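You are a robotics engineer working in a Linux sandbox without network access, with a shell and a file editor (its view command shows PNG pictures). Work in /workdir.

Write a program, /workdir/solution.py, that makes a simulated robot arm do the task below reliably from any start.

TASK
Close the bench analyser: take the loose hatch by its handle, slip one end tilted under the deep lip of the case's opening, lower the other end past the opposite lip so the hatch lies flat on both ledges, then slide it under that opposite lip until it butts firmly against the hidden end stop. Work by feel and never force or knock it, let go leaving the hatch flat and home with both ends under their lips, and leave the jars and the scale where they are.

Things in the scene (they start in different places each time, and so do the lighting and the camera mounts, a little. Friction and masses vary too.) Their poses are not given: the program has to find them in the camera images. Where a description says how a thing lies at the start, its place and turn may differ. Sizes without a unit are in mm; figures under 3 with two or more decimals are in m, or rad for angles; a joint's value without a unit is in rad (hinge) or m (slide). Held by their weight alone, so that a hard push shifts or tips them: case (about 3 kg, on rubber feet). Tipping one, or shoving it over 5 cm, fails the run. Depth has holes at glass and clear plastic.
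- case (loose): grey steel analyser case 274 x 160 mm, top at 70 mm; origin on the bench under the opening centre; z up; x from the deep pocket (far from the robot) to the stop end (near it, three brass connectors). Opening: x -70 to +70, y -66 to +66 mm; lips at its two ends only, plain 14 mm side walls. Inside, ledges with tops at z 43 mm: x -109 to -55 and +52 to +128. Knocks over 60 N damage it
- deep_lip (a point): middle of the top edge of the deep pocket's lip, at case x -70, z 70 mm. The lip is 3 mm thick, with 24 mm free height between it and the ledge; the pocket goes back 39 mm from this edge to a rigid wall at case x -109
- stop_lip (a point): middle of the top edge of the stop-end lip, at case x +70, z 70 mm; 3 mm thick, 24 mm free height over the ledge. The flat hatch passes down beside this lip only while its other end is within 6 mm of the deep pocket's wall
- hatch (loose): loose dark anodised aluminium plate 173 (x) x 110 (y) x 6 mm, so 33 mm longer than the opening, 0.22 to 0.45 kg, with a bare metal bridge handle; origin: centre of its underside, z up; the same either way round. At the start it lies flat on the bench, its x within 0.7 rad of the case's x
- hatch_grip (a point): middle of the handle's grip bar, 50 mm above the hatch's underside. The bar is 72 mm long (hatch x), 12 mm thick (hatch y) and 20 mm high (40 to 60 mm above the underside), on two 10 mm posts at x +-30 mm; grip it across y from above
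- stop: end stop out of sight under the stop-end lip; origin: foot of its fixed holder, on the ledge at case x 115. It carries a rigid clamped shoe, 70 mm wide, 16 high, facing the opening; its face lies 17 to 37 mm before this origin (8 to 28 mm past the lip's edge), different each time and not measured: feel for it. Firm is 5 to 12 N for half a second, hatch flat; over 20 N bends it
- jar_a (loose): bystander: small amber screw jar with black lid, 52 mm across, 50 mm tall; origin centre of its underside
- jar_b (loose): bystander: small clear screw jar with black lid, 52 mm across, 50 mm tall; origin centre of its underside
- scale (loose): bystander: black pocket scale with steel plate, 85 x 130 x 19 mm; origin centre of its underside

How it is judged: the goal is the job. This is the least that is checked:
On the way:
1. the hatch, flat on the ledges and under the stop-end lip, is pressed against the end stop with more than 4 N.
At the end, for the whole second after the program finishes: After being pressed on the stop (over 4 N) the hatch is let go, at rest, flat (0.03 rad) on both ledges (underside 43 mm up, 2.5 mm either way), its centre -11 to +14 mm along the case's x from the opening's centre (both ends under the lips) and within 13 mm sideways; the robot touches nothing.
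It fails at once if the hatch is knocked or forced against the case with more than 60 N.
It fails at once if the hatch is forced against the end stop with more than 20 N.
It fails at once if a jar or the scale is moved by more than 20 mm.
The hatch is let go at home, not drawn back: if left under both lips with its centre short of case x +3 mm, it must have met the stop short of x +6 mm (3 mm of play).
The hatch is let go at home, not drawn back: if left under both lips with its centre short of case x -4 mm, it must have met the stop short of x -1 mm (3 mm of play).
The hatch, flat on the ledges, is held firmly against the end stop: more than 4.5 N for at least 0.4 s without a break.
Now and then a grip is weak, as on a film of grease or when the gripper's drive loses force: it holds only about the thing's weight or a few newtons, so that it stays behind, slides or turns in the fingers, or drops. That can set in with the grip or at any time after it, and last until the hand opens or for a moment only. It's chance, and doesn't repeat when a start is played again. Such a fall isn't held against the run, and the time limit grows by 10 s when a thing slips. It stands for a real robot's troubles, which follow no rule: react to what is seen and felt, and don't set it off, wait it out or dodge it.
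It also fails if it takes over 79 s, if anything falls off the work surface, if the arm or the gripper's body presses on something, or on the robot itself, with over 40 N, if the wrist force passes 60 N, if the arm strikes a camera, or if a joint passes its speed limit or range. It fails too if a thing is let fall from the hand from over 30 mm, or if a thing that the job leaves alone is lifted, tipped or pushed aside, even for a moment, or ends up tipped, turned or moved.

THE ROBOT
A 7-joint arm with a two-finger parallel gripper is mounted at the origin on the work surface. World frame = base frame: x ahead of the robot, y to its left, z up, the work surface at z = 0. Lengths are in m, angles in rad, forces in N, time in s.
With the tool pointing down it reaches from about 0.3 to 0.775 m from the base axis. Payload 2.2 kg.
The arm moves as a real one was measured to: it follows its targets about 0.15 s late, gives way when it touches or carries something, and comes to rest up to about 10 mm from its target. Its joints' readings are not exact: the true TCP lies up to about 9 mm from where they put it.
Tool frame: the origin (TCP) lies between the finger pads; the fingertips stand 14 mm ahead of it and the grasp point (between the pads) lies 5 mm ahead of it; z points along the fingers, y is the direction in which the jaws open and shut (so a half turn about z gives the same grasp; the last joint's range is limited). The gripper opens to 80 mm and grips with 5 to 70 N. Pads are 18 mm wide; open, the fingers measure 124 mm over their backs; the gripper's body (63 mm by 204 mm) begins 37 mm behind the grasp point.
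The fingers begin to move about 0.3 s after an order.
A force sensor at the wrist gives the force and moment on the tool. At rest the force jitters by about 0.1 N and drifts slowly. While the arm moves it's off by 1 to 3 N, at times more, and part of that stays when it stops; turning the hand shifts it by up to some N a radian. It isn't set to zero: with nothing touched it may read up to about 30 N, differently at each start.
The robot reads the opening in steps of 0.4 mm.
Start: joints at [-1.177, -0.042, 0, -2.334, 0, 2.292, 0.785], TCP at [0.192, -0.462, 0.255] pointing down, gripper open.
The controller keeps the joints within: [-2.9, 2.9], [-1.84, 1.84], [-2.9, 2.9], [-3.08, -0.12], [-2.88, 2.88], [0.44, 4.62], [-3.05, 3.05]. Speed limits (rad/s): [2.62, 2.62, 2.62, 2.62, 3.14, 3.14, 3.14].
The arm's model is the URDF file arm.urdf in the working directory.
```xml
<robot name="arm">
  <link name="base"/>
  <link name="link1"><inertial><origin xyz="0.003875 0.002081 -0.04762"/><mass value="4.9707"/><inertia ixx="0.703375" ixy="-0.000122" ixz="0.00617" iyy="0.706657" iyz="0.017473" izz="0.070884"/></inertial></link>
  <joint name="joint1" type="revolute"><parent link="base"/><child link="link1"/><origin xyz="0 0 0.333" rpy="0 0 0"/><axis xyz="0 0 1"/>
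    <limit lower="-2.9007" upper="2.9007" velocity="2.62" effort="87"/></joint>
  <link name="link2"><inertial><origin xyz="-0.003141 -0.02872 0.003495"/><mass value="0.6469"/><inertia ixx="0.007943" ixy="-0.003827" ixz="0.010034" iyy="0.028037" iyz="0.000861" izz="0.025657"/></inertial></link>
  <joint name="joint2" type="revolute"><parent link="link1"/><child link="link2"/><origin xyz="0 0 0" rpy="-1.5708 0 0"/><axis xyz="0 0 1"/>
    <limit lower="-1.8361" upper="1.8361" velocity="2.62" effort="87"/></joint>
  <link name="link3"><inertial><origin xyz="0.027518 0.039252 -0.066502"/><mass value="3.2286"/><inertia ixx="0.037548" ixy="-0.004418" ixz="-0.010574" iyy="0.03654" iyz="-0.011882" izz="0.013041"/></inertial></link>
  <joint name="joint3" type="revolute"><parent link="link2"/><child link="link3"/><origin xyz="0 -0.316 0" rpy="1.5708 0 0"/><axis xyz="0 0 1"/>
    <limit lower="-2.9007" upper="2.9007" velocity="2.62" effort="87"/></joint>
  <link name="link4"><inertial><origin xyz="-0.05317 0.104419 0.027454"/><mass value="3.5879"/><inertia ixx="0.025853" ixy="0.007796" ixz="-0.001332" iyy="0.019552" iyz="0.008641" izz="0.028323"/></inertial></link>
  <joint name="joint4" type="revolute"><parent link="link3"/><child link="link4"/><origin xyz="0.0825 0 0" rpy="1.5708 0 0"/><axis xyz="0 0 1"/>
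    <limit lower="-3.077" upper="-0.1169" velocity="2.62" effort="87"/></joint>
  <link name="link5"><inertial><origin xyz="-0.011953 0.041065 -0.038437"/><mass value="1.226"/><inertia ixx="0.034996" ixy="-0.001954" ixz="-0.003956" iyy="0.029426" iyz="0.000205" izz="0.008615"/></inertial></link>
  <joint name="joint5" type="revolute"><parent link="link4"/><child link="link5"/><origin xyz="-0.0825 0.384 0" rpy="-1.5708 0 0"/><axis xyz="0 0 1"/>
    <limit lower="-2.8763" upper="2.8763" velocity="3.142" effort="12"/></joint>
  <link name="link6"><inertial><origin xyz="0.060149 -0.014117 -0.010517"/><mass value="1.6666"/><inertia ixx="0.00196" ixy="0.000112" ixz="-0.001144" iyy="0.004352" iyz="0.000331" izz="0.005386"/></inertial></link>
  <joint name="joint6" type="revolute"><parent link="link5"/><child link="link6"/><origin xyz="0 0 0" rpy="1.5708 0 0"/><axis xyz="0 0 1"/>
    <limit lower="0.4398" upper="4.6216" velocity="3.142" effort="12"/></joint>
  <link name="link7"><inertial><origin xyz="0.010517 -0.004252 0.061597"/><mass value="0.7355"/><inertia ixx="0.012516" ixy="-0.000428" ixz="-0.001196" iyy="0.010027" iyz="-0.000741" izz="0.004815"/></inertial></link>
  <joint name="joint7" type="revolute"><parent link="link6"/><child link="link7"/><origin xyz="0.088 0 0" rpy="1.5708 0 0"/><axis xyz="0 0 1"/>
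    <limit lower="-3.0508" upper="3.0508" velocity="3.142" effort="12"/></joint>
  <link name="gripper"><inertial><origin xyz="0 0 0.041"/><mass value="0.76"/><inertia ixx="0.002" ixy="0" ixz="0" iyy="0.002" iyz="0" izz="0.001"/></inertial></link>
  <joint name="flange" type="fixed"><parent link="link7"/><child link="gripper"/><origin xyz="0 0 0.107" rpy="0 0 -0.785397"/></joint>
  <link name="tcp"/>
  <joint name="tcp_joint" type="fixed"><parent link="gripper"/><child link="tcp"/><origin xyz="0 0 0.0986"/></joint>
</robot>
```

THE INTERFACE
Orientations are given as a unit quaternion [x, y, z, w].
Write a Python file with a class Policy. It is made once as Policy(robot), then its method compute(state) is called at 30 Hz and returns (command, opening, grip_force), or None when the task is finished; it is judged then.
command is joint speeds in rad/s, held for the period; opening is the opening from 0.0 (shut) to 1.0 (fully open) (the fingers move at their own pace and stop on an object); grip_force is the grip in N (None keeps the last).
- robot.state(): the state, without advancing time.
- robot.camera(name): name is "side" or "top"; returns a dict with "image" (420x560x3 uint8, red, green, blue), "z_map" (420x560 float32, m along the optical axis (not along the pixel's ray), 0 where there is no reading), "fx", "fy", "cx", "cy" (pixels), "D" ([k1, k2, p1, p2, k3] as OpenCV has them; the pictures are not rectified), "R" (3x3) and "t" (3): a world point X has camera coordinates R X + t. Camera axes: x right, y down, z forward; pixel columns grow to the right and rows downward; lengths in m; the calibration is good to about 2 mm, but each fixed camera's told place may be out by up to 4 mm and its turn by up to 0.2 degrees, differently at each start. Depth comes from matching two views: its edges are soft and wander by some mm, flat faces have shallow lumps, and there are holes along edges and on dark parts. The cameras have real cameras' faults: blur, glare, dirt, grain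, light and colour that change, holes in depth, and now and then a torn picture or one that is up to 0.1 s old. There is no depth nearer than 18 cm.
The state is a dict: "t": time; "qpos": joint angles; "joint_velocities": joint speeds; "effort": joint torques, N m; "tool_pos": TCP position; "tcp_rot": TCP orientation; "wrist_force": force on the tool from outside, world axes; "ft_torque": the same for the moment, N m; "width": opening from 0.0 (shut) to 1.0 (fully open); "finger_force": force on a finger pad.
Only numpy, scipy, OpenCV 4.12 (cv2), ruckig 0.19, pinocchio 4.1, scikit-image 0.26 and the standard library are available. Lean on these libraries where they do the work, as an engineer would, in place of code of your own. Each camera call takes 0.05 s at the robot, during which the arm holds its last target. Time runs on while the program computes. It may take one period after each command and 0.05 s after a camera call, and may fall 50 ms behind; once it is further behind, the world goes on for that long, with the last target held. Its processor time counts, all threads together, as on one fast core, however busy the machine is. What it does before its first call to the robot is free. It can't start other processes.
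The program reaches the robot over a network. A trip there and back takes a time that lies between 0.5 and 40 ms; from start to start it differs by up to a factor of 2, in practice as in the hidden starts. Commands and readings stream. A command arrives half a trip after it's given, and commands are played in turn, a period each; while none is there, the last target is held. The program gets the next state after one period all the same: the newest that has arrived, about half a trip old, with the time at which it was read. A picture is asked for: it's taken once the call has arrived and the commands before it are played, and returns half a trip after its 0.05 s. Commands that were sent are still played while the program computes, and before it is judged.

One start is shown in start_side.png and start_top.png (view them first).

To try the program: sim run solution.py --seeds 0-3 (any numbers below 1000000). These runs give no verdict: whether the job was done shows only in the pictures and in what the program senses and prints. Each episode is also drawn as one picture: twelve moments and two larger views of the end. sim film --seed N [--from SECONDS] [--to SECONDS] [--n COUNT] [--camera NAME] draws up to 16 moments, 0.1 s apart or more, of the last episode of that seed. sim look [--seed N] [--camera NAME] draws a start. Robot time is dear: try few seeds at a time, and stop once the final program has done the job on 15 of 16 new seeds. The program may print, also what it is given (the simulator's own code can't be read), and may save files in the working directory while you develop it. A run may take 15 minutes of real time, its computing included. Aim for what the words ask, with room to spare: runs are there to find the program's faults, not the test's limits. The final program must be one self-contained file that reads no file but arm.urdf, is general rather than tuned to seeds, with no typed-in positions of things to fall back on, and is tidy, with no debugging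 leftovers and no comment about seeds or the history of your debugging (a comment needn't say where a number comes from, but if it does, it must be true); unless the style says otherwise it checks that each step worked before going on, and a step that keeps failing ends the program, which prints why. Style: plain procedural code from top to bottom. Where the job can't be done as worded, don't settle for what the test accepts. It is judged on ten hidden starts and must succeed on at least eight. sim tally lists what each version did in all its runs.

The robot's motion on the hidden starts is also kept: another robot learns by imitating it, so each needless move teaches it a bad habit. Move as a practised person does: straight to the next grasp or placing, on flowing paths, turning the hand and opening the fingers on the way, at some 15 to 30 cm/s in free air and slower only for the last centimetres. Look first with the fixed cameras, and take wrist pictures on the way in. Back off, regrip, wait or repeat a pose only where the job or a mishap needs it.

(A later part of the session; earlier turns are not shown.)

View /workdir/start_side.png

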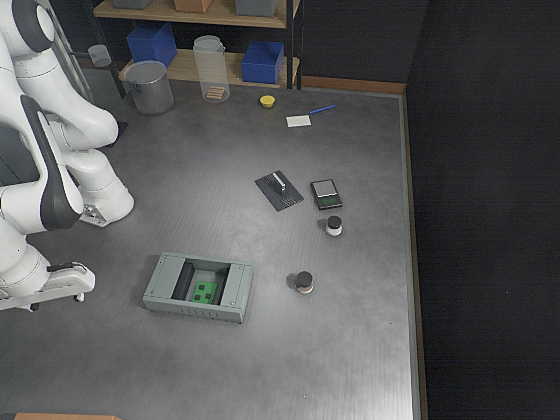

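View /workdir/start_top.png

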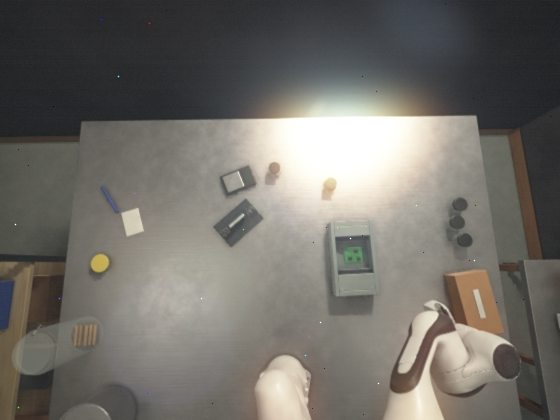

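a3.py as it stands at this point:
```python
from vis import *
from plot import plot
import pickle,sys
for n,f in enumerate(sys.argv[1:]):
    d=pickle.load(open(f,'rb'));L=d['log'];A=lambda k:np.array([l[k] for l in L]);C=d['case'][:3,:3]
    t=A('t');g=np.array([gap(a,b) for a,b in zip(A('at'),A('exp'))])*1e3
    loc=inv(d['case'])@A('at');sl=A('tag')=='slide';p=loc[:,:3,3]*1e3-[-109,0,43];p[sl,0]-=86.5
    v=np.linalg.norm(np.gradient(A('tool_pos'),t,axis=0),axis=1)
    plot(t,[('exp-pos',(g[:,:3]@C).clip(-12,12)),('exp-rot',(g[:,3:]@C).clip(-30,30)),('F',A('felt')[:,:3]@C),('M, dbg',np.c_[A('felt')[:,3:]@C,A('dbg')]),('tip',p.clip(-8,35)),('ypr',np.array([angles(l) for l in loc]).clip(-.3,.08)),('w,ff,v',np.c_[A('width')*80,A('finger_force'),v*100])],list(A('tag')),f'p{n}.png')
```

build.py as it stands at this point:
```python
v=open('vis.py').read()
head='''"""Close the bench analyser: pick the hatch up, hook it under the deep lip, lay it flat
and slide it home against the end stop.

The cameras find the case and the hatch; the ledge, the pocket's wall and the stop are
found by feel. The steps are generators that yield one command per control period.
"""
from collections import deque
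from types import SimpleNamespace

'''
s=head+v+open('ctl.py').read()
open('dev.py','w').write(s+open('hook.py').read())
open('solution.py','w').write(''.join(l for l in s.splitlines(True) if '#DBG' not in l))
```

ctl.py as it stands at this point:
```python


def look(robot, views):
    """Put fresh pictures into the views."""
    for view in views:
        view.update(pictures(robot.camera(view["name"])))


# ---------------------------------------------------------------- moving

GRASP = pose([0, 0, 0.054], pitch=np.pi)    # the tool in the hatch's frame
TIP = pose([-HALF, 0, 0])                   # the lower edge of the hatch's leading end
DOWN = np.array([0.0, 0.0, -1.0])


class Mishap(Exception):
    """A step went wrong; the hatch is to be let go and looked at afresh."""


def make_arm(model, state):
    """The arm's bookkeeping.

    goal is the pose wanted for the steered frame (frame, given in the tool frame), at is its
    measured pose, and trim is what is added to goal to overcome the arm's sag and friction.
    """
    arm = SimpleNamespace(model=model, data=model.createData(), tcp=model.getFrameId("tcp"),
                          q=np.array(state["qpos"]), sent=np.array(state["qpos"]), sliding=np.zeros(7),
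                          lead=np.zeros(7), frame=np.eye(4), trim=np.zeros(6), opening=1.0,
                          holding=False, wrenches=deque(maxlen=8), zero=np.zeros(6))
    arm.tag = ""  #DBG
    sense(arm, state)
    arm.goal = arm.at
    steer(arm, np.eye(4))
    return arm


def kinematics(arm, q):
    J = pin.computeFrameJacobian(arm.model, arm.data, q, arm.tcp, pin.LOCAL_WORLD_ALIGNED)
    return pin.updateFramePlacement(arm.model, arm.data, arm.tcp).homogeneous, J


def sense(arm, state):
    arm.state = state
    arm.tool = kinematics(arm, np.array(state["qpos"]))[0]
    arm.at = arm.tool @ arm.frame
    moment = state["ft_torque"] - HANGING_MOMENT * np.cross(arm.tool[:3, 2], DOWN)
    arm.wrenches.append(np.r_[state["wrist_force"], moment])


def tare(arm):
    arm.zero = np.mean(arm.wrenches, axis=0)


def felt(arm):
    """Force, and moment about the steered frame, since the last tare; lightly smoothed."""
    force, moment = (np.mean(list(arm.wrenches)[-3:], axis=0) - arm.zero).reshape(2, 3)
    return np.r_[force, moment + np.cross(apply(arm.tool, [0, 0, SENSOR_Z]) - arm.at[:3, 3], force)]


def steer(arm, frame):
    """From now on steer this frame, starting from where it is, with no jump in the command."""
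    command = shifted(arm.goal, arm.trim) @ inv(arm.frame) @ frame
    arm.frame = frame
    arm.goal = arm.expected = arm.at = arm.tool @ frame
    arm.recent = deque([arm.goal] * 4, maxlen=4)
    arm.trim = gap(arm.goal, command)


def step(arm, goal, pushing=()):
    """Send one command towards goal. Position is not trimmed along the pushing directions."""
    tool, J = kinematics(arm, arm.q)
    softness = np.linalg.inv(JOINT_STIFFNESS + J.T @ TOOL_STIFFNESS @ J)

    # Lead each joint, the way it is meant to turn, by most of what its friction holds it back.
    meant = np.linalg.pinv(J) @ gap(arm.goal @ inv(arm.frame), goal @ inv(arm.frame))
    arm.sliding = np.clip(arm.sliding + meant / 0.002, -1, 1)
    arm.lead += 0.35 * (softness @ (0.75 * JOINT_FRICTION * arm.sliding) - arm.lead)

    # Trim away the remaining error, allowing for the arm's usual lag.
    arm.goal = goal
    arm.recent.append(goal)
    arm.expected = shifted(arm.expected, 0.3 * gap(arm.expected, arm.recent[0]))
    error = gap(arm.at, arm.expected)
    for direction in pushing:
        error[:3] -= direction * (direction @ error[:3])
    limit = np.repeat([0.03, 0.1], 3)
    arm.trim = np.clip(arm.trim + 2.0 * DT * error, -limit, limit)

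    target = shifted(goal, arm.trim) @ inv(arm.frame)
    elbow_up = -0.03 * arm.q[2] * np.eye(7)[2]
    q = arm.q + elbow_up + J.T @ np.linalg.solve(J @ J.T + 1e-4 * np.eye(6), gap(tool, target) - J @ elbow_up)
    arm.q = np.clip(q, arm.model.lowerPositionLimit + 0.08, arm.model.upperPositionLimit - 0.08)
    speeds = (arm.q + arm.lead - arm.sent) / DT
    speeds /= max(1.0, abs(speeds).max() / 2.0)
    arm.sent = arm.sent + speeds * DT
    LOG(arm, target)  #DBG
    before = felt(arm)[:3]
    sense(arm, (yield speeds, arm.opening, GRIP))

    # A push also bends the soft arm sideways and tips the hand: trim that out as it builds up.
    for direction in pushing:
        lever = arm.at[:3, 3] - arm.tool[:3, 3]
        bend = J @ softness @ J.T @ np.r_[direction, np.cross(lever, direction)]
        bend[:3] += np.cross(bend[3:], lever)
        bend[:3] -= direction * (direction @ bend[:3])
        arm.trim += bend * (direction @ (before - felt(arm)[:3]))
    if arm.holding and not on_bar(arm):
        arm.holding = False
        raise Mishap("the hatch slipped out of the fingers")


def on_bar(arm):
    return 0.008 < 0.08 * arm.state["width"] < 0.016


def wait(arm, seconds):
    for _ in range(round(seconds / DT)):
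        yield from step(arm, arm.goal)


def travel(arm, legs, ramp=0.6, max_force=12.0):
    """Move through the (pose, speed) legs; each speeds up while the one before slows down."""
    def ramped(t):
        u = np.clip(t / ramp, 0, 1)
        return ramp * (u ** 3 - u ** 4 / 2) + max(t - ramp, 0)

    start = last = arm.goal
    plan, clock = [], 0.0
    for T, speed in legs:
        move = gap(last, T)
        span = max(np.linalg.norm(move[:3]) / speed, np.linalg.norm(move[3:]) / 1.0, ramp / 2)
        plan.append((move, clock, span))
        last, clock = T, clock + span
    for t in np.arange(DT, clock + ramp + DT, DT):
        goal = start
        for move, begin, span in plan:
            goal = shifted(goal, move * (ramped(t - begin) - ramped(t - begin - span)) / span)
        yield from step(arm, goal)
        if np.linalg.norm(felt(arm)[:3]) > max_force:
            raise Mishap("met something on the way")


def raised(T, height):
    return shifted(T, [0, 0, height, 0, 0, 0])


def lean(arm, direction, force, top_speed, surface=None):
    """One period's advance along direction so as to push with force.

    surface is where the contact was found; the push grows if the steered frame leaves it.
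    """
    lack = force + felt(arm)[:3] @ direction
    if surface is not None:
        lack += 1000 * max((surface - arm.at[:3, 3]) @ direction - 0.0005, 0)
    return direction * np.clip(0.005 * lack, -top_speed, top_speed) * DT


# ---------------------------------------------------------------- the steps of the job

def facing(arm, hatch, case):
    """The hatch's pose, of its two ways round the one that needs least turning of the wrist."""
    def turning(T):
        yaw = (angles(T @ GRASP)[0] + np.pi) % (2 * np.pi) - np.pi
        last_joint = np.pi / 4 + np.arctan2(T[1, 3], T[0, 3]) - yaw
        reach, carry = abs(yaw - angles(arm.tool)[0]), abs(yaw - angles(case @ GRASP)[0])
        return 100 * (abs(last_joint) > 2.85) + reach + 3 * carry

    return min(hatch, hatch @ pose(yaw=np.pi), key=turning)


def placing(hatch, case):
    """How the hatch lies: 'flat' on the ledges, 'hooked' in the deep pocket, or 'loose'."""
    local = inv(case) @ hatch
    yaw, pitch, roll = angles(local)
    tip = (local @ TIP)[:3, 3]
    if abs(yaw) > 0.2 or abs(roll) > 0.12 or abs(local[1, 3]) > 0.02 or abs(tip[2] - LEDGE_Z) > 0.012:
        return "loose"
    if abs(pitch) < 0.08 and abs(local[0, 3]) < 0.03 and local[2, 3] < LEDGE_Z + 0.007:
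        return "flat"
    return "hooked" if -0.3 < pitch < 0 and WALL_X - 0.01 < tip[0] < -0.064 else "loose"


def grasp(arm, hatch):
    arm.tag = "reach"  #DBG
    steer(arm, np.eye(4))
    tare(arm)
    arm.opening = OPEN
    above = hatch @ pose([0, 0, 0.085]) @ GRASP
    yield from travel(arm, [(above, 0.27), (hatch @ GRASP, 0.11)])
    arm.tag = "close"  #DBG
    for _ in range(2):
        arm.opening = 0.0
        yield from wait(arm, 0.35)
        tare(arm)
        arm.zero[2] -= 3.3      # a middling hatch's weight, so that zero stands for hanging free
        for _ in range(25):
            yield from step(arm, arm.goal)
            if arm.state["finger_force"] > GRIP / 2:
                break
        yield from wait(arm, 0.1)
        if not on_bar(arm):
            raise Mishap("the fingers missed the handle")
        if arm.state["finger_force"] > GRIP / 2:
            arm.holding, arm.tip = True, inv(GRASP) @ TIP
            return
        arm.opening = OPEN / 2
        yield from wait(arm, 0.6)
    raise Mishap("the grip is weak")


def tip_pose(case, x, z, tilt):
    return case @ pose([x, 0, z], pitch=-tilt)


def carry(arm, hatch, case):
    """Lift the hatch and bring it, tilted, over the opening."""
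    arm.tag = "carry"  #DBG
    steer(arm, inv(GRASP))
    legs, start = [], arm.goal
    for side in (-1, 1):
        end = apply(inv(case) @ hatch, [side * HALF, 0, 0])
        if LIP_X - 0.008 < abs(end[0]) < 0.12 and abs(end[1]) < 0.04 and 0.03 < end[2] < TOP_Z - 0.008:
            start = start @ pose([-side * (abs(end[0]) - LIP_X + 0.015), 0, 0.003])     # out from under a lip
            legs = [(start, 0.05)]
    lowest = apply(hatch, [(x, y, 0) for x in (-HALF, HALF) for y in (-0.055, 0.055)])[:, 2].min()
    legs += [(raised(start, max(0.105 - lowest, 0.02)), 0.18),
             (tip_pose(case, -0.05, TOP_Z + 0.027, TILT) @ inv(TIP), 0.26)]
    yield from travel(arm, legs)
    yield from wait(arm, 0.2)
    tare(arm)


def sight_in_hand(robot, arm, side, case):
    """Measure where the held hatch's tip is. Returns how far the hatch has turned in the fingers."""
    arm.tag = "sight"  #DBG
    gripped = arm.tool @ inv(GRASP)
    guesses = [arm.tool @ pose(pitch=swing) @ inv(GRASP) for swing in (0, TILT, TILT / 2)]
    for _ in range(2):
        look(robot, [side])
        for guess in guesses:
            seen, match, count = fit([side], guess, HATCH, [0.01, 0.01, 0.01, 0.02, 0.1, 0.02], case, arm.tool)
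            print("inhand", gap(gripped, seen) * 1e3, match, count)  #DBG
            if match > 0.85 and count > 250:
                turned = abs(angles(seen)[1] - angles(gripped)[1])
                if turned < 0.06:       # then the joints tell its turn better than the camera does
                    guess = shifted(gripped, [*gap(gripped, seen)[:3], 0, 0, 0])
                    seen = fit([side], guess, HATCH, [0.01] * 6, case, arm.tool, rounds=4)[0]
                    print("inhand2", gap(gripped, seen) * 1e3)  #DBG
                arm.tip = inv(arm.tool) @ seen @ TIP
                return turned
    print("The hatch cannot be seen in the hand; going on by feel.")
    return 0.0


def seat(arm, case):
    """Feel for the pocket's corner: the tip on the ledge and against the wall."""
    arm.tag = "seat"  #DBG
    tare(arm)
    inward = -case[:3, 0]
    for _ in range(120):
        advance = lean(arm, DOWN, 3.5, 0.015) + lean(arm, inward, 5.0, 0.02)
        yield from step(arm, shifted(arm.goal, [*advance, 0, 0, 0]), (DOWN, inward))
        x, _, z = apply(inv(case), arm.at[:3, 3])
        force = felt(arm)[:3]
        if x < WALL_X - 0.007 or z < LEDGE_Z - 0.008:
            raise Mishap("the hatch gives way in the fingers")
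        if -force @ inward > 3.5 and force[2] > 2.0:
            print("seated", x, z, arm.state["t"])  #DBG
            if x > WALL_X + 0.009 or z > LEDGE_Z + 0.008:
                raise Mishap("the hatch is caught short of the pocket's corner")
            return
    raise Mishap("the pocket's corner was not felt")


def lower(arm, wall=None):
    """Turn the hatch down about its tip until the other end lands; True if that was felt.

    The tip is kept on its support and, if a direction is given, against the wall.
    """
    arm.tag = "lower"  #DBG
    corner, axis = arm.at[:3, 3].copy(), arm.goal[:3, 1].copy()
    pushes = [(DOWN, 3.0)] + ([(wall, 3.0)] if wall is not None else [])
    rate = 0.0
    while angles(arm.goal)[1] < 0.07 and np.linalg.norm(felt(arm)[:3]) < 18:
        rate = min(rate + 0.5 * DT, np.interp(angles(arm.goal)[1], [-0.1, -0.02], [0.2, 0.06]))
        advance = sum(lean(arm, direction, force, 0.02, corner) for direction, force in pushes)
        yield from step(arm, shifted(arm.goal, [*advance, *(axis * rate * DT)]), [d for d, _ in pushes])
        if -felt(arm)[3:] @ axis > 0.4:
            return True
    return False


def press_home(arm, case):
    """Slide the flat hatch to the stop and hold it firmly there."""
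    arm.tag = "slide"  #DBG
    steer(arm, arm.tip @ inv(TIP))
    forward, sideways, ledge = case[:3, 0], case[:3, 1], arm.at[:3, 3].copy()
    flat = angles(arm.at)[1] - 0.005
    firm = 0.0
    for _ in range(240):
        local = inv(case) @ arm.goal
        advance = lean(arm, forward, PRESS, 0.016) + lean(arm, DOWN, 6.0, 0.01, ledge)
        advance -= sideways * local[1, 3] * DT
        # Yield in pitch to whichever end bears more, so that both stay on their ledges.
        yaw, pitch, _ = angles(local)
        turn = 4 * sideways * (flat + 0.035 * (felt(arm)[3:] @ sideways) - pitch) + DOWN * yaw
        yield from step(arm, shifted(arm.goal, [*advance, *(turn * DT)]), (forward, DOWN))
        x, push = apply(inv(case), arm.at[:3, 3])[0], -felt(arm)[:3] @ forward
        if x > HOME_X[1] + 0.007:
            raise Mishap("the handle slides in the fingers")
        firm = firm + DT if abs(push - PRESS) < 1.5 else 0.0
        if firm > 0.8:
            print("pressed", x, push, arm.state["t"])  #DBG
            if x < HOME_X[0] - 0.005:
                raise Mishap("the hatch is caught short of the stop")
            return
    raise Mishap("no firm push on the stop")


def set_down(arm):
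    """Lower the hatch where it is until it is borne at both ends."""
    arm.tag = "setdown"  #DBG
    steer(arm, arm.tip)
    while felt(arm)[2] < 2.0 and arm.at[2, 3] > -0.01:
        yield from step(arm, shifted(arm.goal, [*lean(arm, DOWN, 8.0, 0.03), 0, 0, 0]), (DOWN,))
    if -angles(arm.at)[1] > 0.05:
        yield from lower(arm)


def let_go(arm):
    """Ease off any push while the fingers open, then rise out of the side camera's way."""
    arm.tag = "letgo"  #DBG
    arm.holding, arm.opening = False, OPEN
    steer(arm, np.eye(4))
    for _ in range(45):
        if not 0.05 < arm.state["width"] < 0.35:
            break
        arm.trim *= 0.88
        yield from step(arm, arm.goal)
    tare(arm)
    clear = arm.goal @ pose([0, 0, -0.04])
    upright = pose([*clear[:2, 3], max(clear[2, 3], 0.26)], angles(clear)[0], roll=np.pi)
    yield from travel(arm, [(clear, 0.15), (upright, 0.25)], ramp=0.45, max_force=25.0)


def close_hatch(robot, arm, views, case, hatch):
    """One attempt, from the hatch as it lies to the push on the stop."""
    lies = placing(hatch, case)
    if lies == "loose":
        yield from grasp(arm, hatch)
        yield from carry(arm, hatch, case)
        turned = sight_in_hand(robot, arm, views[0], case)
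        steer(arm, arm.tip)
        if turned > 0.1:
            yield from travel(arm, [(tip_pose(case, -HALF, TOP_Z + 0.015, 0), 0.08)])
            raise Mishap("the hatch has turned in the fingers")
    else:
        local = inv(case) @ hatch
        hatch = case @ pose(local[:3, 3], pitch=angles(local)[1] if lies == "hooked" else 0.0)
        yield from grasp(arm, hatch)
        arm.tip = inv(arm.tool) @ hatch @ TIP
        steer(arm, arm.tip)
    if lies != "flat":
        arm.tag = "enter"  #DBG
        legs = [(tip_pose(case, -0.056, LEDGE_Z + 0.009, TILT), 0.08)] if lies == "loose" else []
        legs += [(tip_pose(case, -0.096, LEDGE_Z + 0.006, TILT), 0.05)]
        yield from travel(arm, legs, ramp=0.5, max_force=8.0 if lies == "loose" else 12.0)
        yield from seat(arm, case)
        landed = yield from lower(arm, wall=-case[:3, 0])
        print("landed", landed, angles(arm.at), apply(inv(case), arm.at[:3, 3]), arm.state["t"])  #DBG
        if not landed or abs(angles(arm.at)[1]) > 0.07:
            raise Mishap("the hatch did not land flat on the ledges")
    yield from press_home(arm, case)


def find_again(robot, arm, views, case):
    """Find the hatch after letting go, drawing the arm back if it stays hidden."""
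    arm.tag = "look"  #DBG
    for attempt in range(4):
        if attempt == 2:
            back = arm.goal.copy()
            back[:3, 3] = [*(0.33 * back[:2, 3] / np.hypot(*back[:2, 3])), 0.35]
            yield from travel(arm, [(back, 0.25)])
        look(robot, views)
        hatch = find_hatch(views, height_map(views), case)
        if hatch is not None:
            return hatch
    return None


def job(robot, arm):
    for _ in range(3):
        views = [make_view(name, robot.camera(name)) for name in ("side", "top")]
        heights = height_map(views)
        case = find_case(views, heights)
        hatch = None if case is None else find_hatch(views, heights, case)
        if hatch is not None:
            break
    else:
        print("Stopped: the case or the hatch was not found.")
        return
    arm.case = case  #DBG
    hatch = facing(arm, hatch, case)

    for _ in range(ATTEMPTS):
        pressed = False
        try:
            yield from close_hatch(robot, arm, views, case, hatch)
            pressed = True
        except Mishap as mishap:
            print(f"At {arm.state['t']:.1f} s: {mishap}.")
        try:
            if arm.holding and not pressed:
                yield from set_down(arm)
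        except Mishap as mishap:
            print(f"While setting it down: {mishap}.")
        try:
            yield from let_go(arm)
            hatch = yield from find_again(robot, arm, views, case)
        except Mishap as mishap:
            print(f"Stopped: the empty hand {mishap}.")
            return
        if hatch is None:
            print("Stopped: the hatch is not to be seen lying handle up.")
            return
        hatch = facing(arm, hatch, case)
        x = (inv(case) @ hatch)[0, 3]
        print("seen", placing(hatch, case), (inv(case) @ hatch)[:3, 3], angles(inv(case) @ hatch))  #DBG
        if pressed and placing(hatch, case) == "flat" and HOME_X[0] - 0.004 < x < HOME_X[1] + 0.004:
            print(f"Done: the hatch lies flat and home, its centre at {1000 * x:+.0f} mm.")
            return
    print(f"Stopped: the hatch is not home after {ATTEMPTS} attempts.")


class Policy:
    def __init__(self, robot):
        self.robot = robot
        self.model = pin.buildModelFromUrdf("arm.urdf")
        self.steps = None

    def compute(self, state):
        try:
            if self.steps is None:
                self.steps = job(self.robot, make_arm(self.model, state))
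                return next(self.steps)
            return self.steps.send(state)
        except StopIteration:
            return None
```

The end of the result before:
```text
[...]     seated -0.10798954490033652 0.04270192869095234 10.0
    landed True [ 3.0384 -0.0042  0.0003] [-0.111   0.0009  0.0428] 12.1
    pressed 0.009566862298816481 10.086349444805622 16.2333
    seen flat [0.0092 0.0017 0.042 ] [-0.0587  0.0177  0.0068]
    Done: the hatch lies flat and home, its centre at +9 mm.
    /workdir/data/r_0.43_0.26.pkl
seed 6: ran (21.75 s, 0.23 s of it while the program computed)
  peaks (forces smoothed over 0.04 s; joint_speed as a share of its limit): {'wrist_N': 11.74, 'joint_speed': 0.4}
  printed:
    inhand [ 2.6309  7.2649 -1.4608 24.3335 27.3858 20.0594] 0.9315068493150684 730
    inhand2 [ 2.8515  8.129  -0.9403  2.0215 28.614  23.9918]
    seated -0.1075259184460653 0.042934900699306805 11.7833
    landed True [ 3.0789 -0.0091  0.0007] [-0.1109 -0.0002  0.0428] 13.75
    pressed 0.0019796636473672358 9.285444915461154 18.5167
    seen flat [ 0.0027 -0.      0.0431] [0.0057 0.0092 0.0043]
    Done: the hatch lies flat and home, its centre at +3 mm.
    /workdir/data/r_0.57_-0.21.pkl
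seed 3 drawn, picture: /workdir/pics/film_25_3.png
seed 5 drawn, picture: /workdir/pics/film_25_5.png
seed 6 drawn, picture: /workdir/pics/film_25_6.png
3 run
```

```bash
cd /workdir; python3 a3.py data/r_0.52_0.27.pkl data/r_0.57_-0.21.pkl
```

View /workdir/p0.png

View /workdir/p1.png

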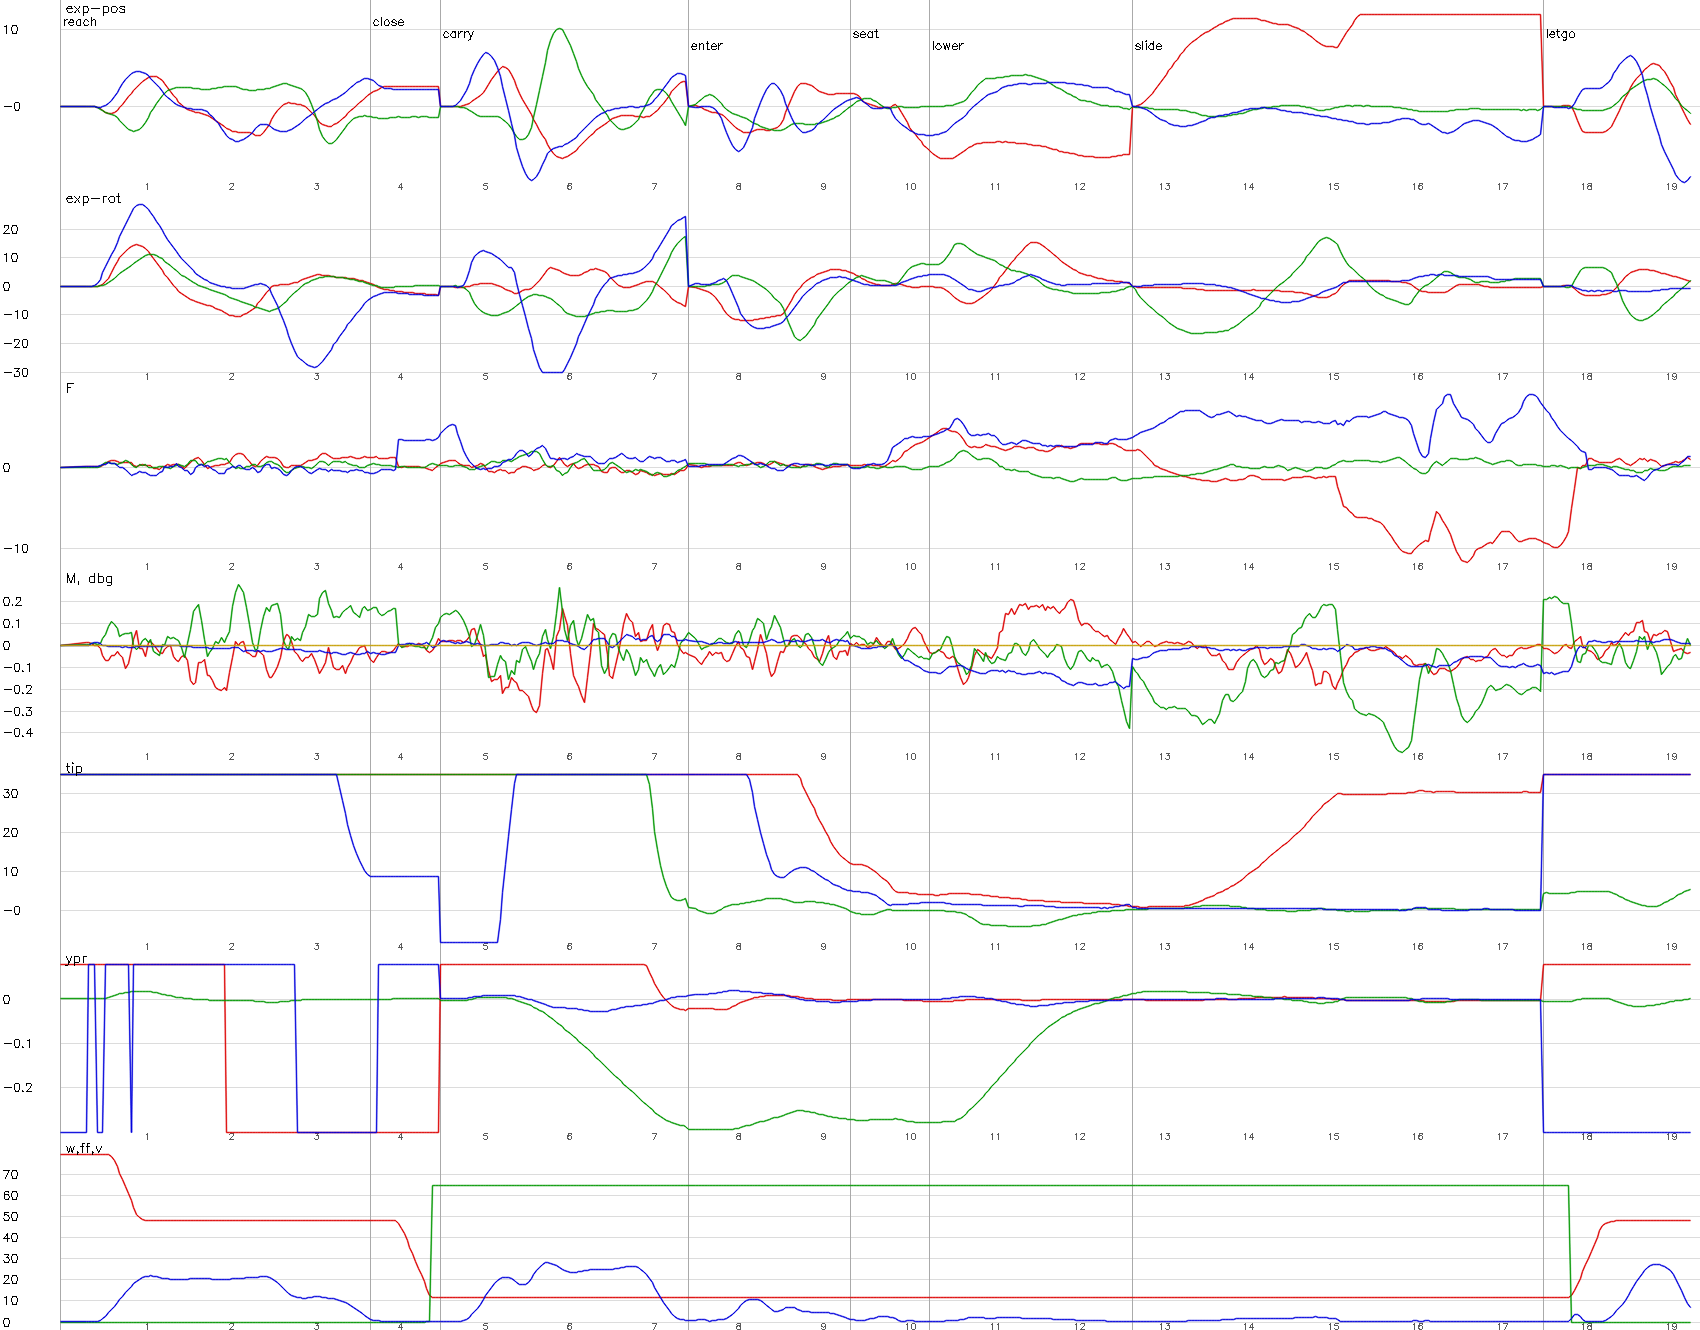

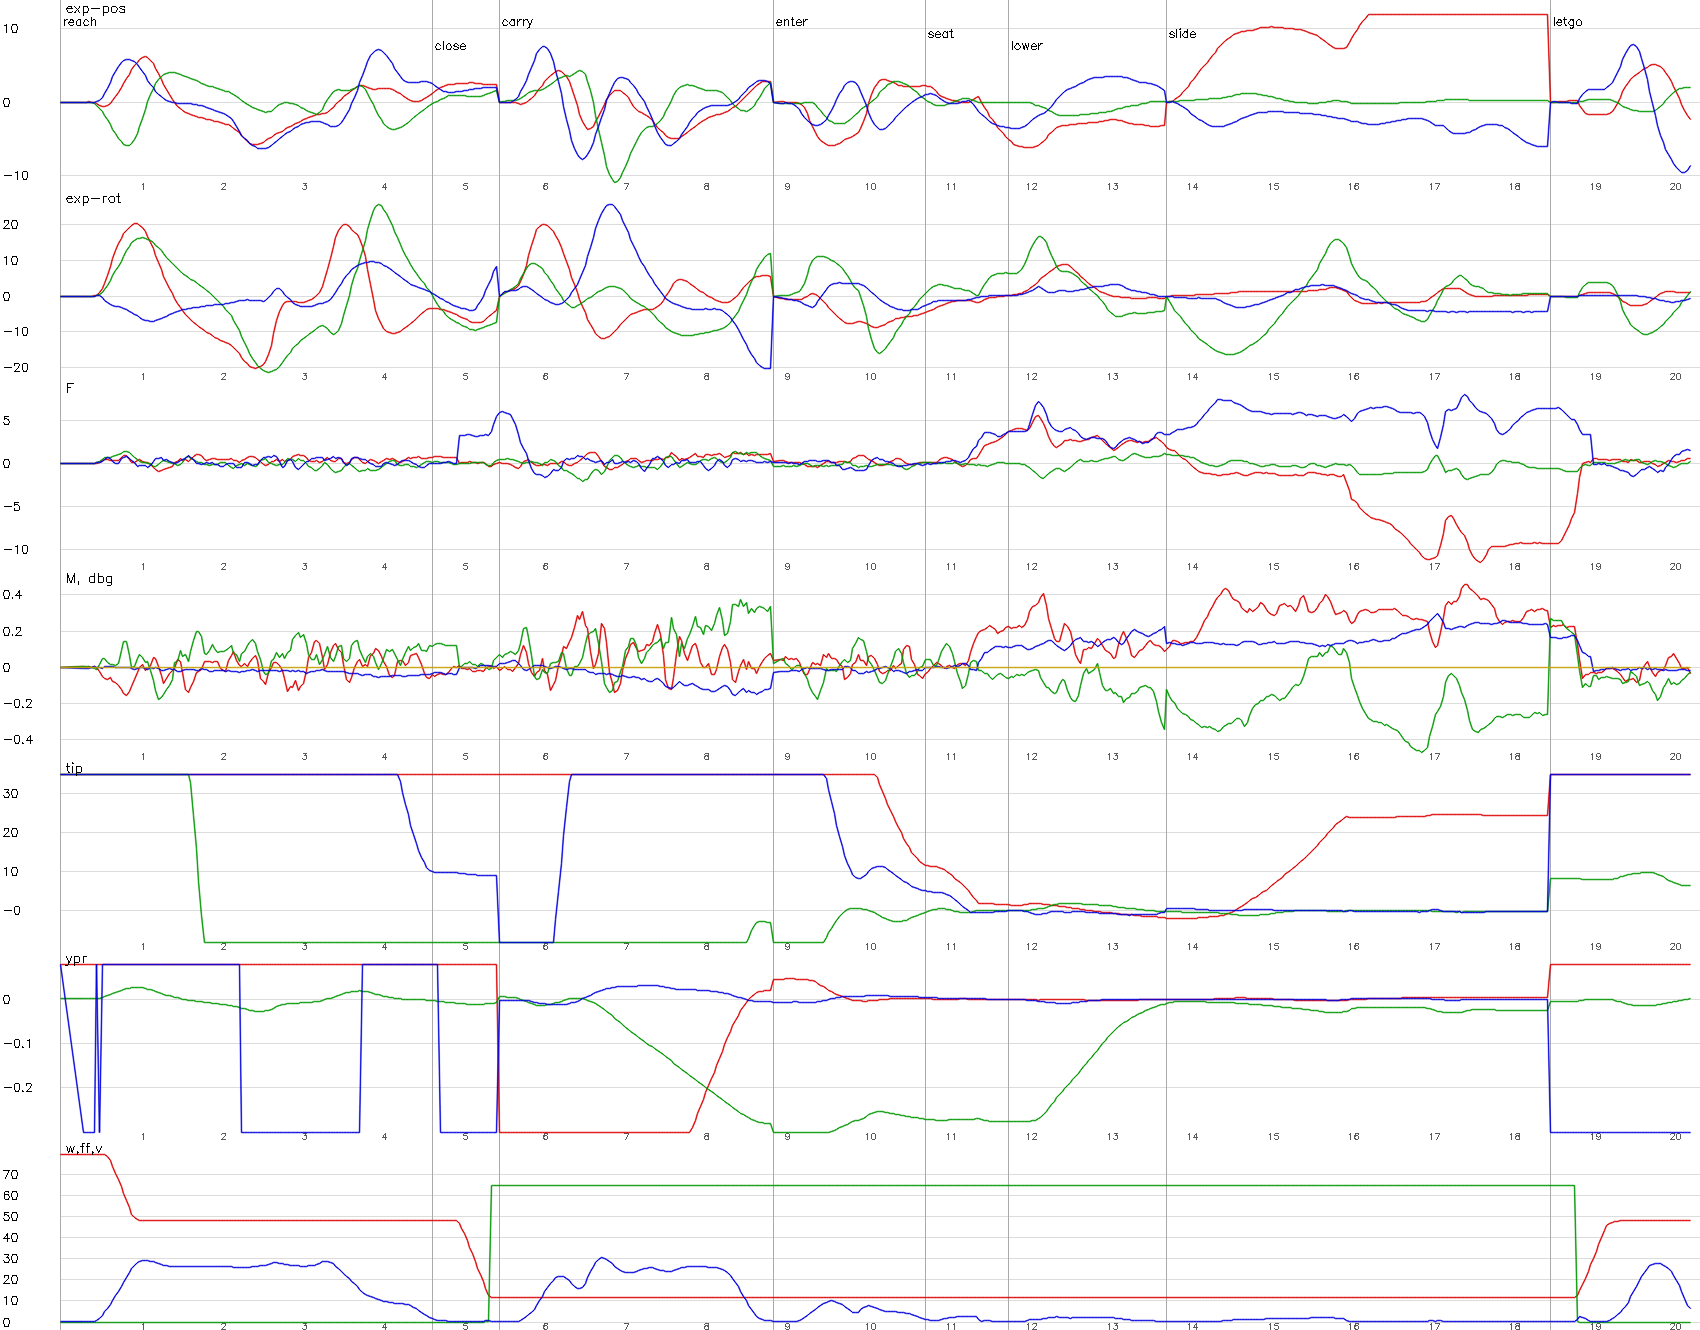

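```bash
cd /workdir; python3 - <<'E'
s=open('ctl.py').read()
def rep(a,b):
    global s
    assert s.count(a)==1,(a,s.count(a));s=s.replace(a,b)
rep('''def step(arm, goal, pushing=()):
    """Send one command towards goal. Position is not trimmed along the pushing directions."""''','''def step(arm, goal, pushing=(), blocked=False):
    """Send one command towards goal.

    Position is not trimmed along the pushing directions; blocked says the arm is held at rest.
    """''')
rep('''    meant = np.linalg.pinv(J) @ gap(arm.goal @ inv(arm.frame), goal @ inv(arm.frame))
    arm.sliding = np.clip(arm.sliding + meant / 0.002, -1, 1)
''','''    if not blocked:
        meant = np.linalg.pinv(J) @ gap(arm.goal @ inv(arm.frame), goal @ inv(arm.frame))
        arm.sliding = np.clip(arm.sliding + meant / 0.002, -1, 1)
''')
rep('''    firm = 0.0
    for _ in range(240):''','''    firm = push = 0.0
    for k in range(240):''')
rep('''        advance = lean(arm, forward, PRESS, 0.016) + lean''','''        speed = 0.035 if k < 8 else 0.015       # the first millimetres only unwind the soft arm
        advance = lean(arm, forward, PRESS, speed) + lean''')
rep("*(turn * DT)]), (forward, DOWN))","*(turn * DT)]), (forward, DOWN), push > 3.5)")
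rep("np.clip(0.005 * lack","np.clip(0.004 * lack")
open('ctl.py','w').write(s)
E
python3 build.py
cat > inj.py <<'E'
import sys
mode=sys.argv[1]
code='''
_I={'n':0,'done':False,'on':False,'tag':None,'k':0}
def inject(arm,r):
    v,o,g=r;I=_I
    I['k']=I['k']+1 if arm.tag==I['tag'] else 0;I['tag']=arm.tag
    loc=apply(inv(arm.case),arm.tool[:3,3])
    if not I['done'] and (%s): I['done']=I['on']=True;print('INJECT',arm.state['t'],loc)
    if I['on']:
        I['n']+=1
        if o>0:I['on']=False
        elif %r=='drop': o=0.3 if I['n']<6 else 0.0
        else: g=5.0
    return v,o,g
'''%(sys.argv[2],mode)
open(sys.argv[3],'w').write(open('dev.py').read()+code)
E
python3 inj.py drop "arm.tag=='carry' and I['k']==22" i1.py
python3 inj.py drop "arm.tag=='carry' and abs(loc[1])<.17" i2.py
python3 inj.py weak "arm.tag=='carry' and I['k']==40" i3.py
python3 inj.py weak "arm.tag=='seat'" i4.py
for k in 1 2 3 4; do sim run i$k.py --seeds $((6+k)) | grep -v 'cand.* 0\.  *\] '; done
```

```text
seed 7: ran (24.81 s, 0.28 s of it while the program computed)
  peaks (forces smoothed over 0.04 s; joint_speed as a share of its limit): {'wrist_N': 9.65, 'joint_speed': 0.35}
  printed:
    INJECT 5.0917 [-0.0573  0.2941  0.1023]
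    At 5.5 s: the hatch slipped out of the fingers.
    cand [ 0.1616  0.826  -0.0363] [ 2.5549  0.4251 -0.1845] 1.0 99 1.0 0.0702842
    seen loose [-0.0255  0.2691  0.    ] [-1.5289  0.      0.    ]
    inhand [-4.6955  2.3484  1.6874 17.2831 11.2167 11.8741] 0.9278557114228457 499
    inhand2 [-6.5973  1.934   2.7442 13.5752  0.4373  3.2398]
    seated -0.10683715703815694 0.04696318444325005 15.8417
    landed True [ 3.0108  0.0207 -0.0001] [-0.1094  0.0004  0.0455] 18.375
    pressed -0.00803393364866345 8.813533095996135 21.4083
    cand [0.475  0.2331 0.0441] [ 2.1989  0.0025 -0.1082] 0.7441574415744158 813 1.0 0.08119035
    cand [0.5006 0.2215 0.0423] [-0.0079  0.0073  0.0203] 0.9532497149372862 877 1.0 0.089764185
    seen flat [-0.01   -0.001   0.0423] [ 0.122  -0.0073 -0.0203]
    Done: the hatch lies flat and home, its centre at -10 mm.
    /workdir/data/r_0.49_0.22.pkl
seed 7 drawn, picture: /workdir/pics/film_26_7.png
1 run
seed 8: ran (28.69 s, 0.38 s of it while the program computed)
  peaks (forces smoothed over 0.04 s; joint_speed as a share of its limit): {'wrist_N': 10.61, 'joint_speed': 0.43}
  printed:
    INJECT 7.8083 [-0.0426 -0.1643  0.1675]
    At 8.2 s: the hatch slipped out of the fingers.
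    cand [ 0.5205 -0.1467  0.0693] [ 2.7766  0.0404 -0.0323] 0.7278325123152709 1624 1.0 0.116578534
    cand [ 0.5346 -0.1523  0.0713] [ 0.1008 -0.0159 -0.0098] 0.9737559645535105 2934 1.0 0.12898633
    seen loose [ 0.0074 -0.0679  0.0713] [-0.0447  0.0159  0.0098]
    inhand [  2.463    4.3292  -2.9043 -24.9252   0.3073  21.1732] 0.9604449938195303 809
    inhand2 [  2.5359   4.7243  -3.2447 -18.5911   1.4634  18.4033]
    seated -0.1082727777957394 0.04497512380321027 19.5
    landed True [-2.9952  0.0198  0.0001] [-0.1117 -0.0005  0.0458] 22.0
    pressed -0.002947242139135553 10.16729988695919 25.4667
    cand [ 0.5527 -0.2183  0.0426] [0.115  0.003  0.0109] 0.9961439588688946 1556 1.0 0.09731529
    seen flat [-0.0009 -0.      0.0426] [-0.0306 -0.003  -0.0109]
    Done: the hatch lies flat and home, its centre at -1 mm.
    /workdir/data/r_0.55_-0.22.pkl
seed 8 drawn, picture: /workdir/pics/film_27_8.png
1 run
seed 9: ran (18.3 s, 0.28 s of it while the program computed)
  peaks (forces smoothed over 0.04 s; joint_speed as a share of its limit): {'wrist_N': 10.01, 'joint_speed': 0.26}
  printed:
    INJECT 5.55 [0.0104 0.4057 0.1581]
    inhand [-0.9273  3.2397 -1.316   6.5241 16.1075 19.9657] 0.9313543599257885 539
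    inhand2 [-0.9079  2.7318 -0.9286  0.1621  7.2792  8.3783]
    seated -0.10489158662713027 0.04244323553544464 10.2417
    landed True [-3.0158 -0.0342 -0.0142] [-0.1075 -0.0021  0.0399] 11.9083
    pressed -0.0008611226283155027 8.599635962529357 14.9083
    cand [0.5354 0.2508 0.0446] [ 2.6509 -0.0175 -0.0911] 0.79839518555667 997 1.0 0.088811696
    cand [0.5482 0.2477 0.0441] [ 0.1146 -0.0237  0.0087] 0.9701789264413518 1006 1.0 0.091560684
    seen flat [-0.0042  0.0007  0.0441] [-0.0176  0.0237 -0.0087]
    Done: the hatch lies flat and home, its centre at -4 mm.
    /workdir/data/r_0.54_0.25.pkl
seed 9 drawn, picture: /workdir/pics/film_28_9.png
1 run
seed 10: ran (23.66 s, 0.23 s of it while the program computed)
  peaks (forces smoothed over 0.04 s; joint_speed as a share of its limit): {'wrist_N': 11.48, 'joint_speed': 0.45}
  printed:
    inhand [-0.0446  4.1988  1.0582 14.6688 19.8073  9.4477] 0.946987951807229 830
    inhand2 [-0.2029  5.4878  0.4062  3.336  13.7281  6.5872]
    INJECT 9.7917 [-0.0283  0.0069  0.1233]
    seated -0.10533884849200614 0.042120917830899024 10.725
    landed True [ 2.9707 -0.0734  0.0002] [-0.1064  0.0007  0.0371] 12.025
    At 12.0 s: the hatch did not land flat on the ledges.
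    cand [ 0.5852 -0.248   0.0434] [ 2.9818 -0.0009  0.009 ] 0.9986043265875785 1433 1.0 0.09881263
    seen flat [-0.0229  0.001   0.0434] [ 0.0113 -0.0009  0.009 ]
    pressed -0.006709834042286311 9.367924205283128 20.425
    cand [ 0.5705 -0.2413  0.0429] [2.9581 0.0005 0.0103] 0.9890510948905109 1644 1.0 0.09714305
    seen flat [-0.0073 -0.0032  0.0429] [-0.0124  0.0005  0.0103]
    Done: the hatch lies flat and home, its centre at -7 mm.
    /workdir/data/r_0.56_-0.24.pkl
seed 10 drawn, picture: /workdir/pics/film_29_10.png
1 run
```

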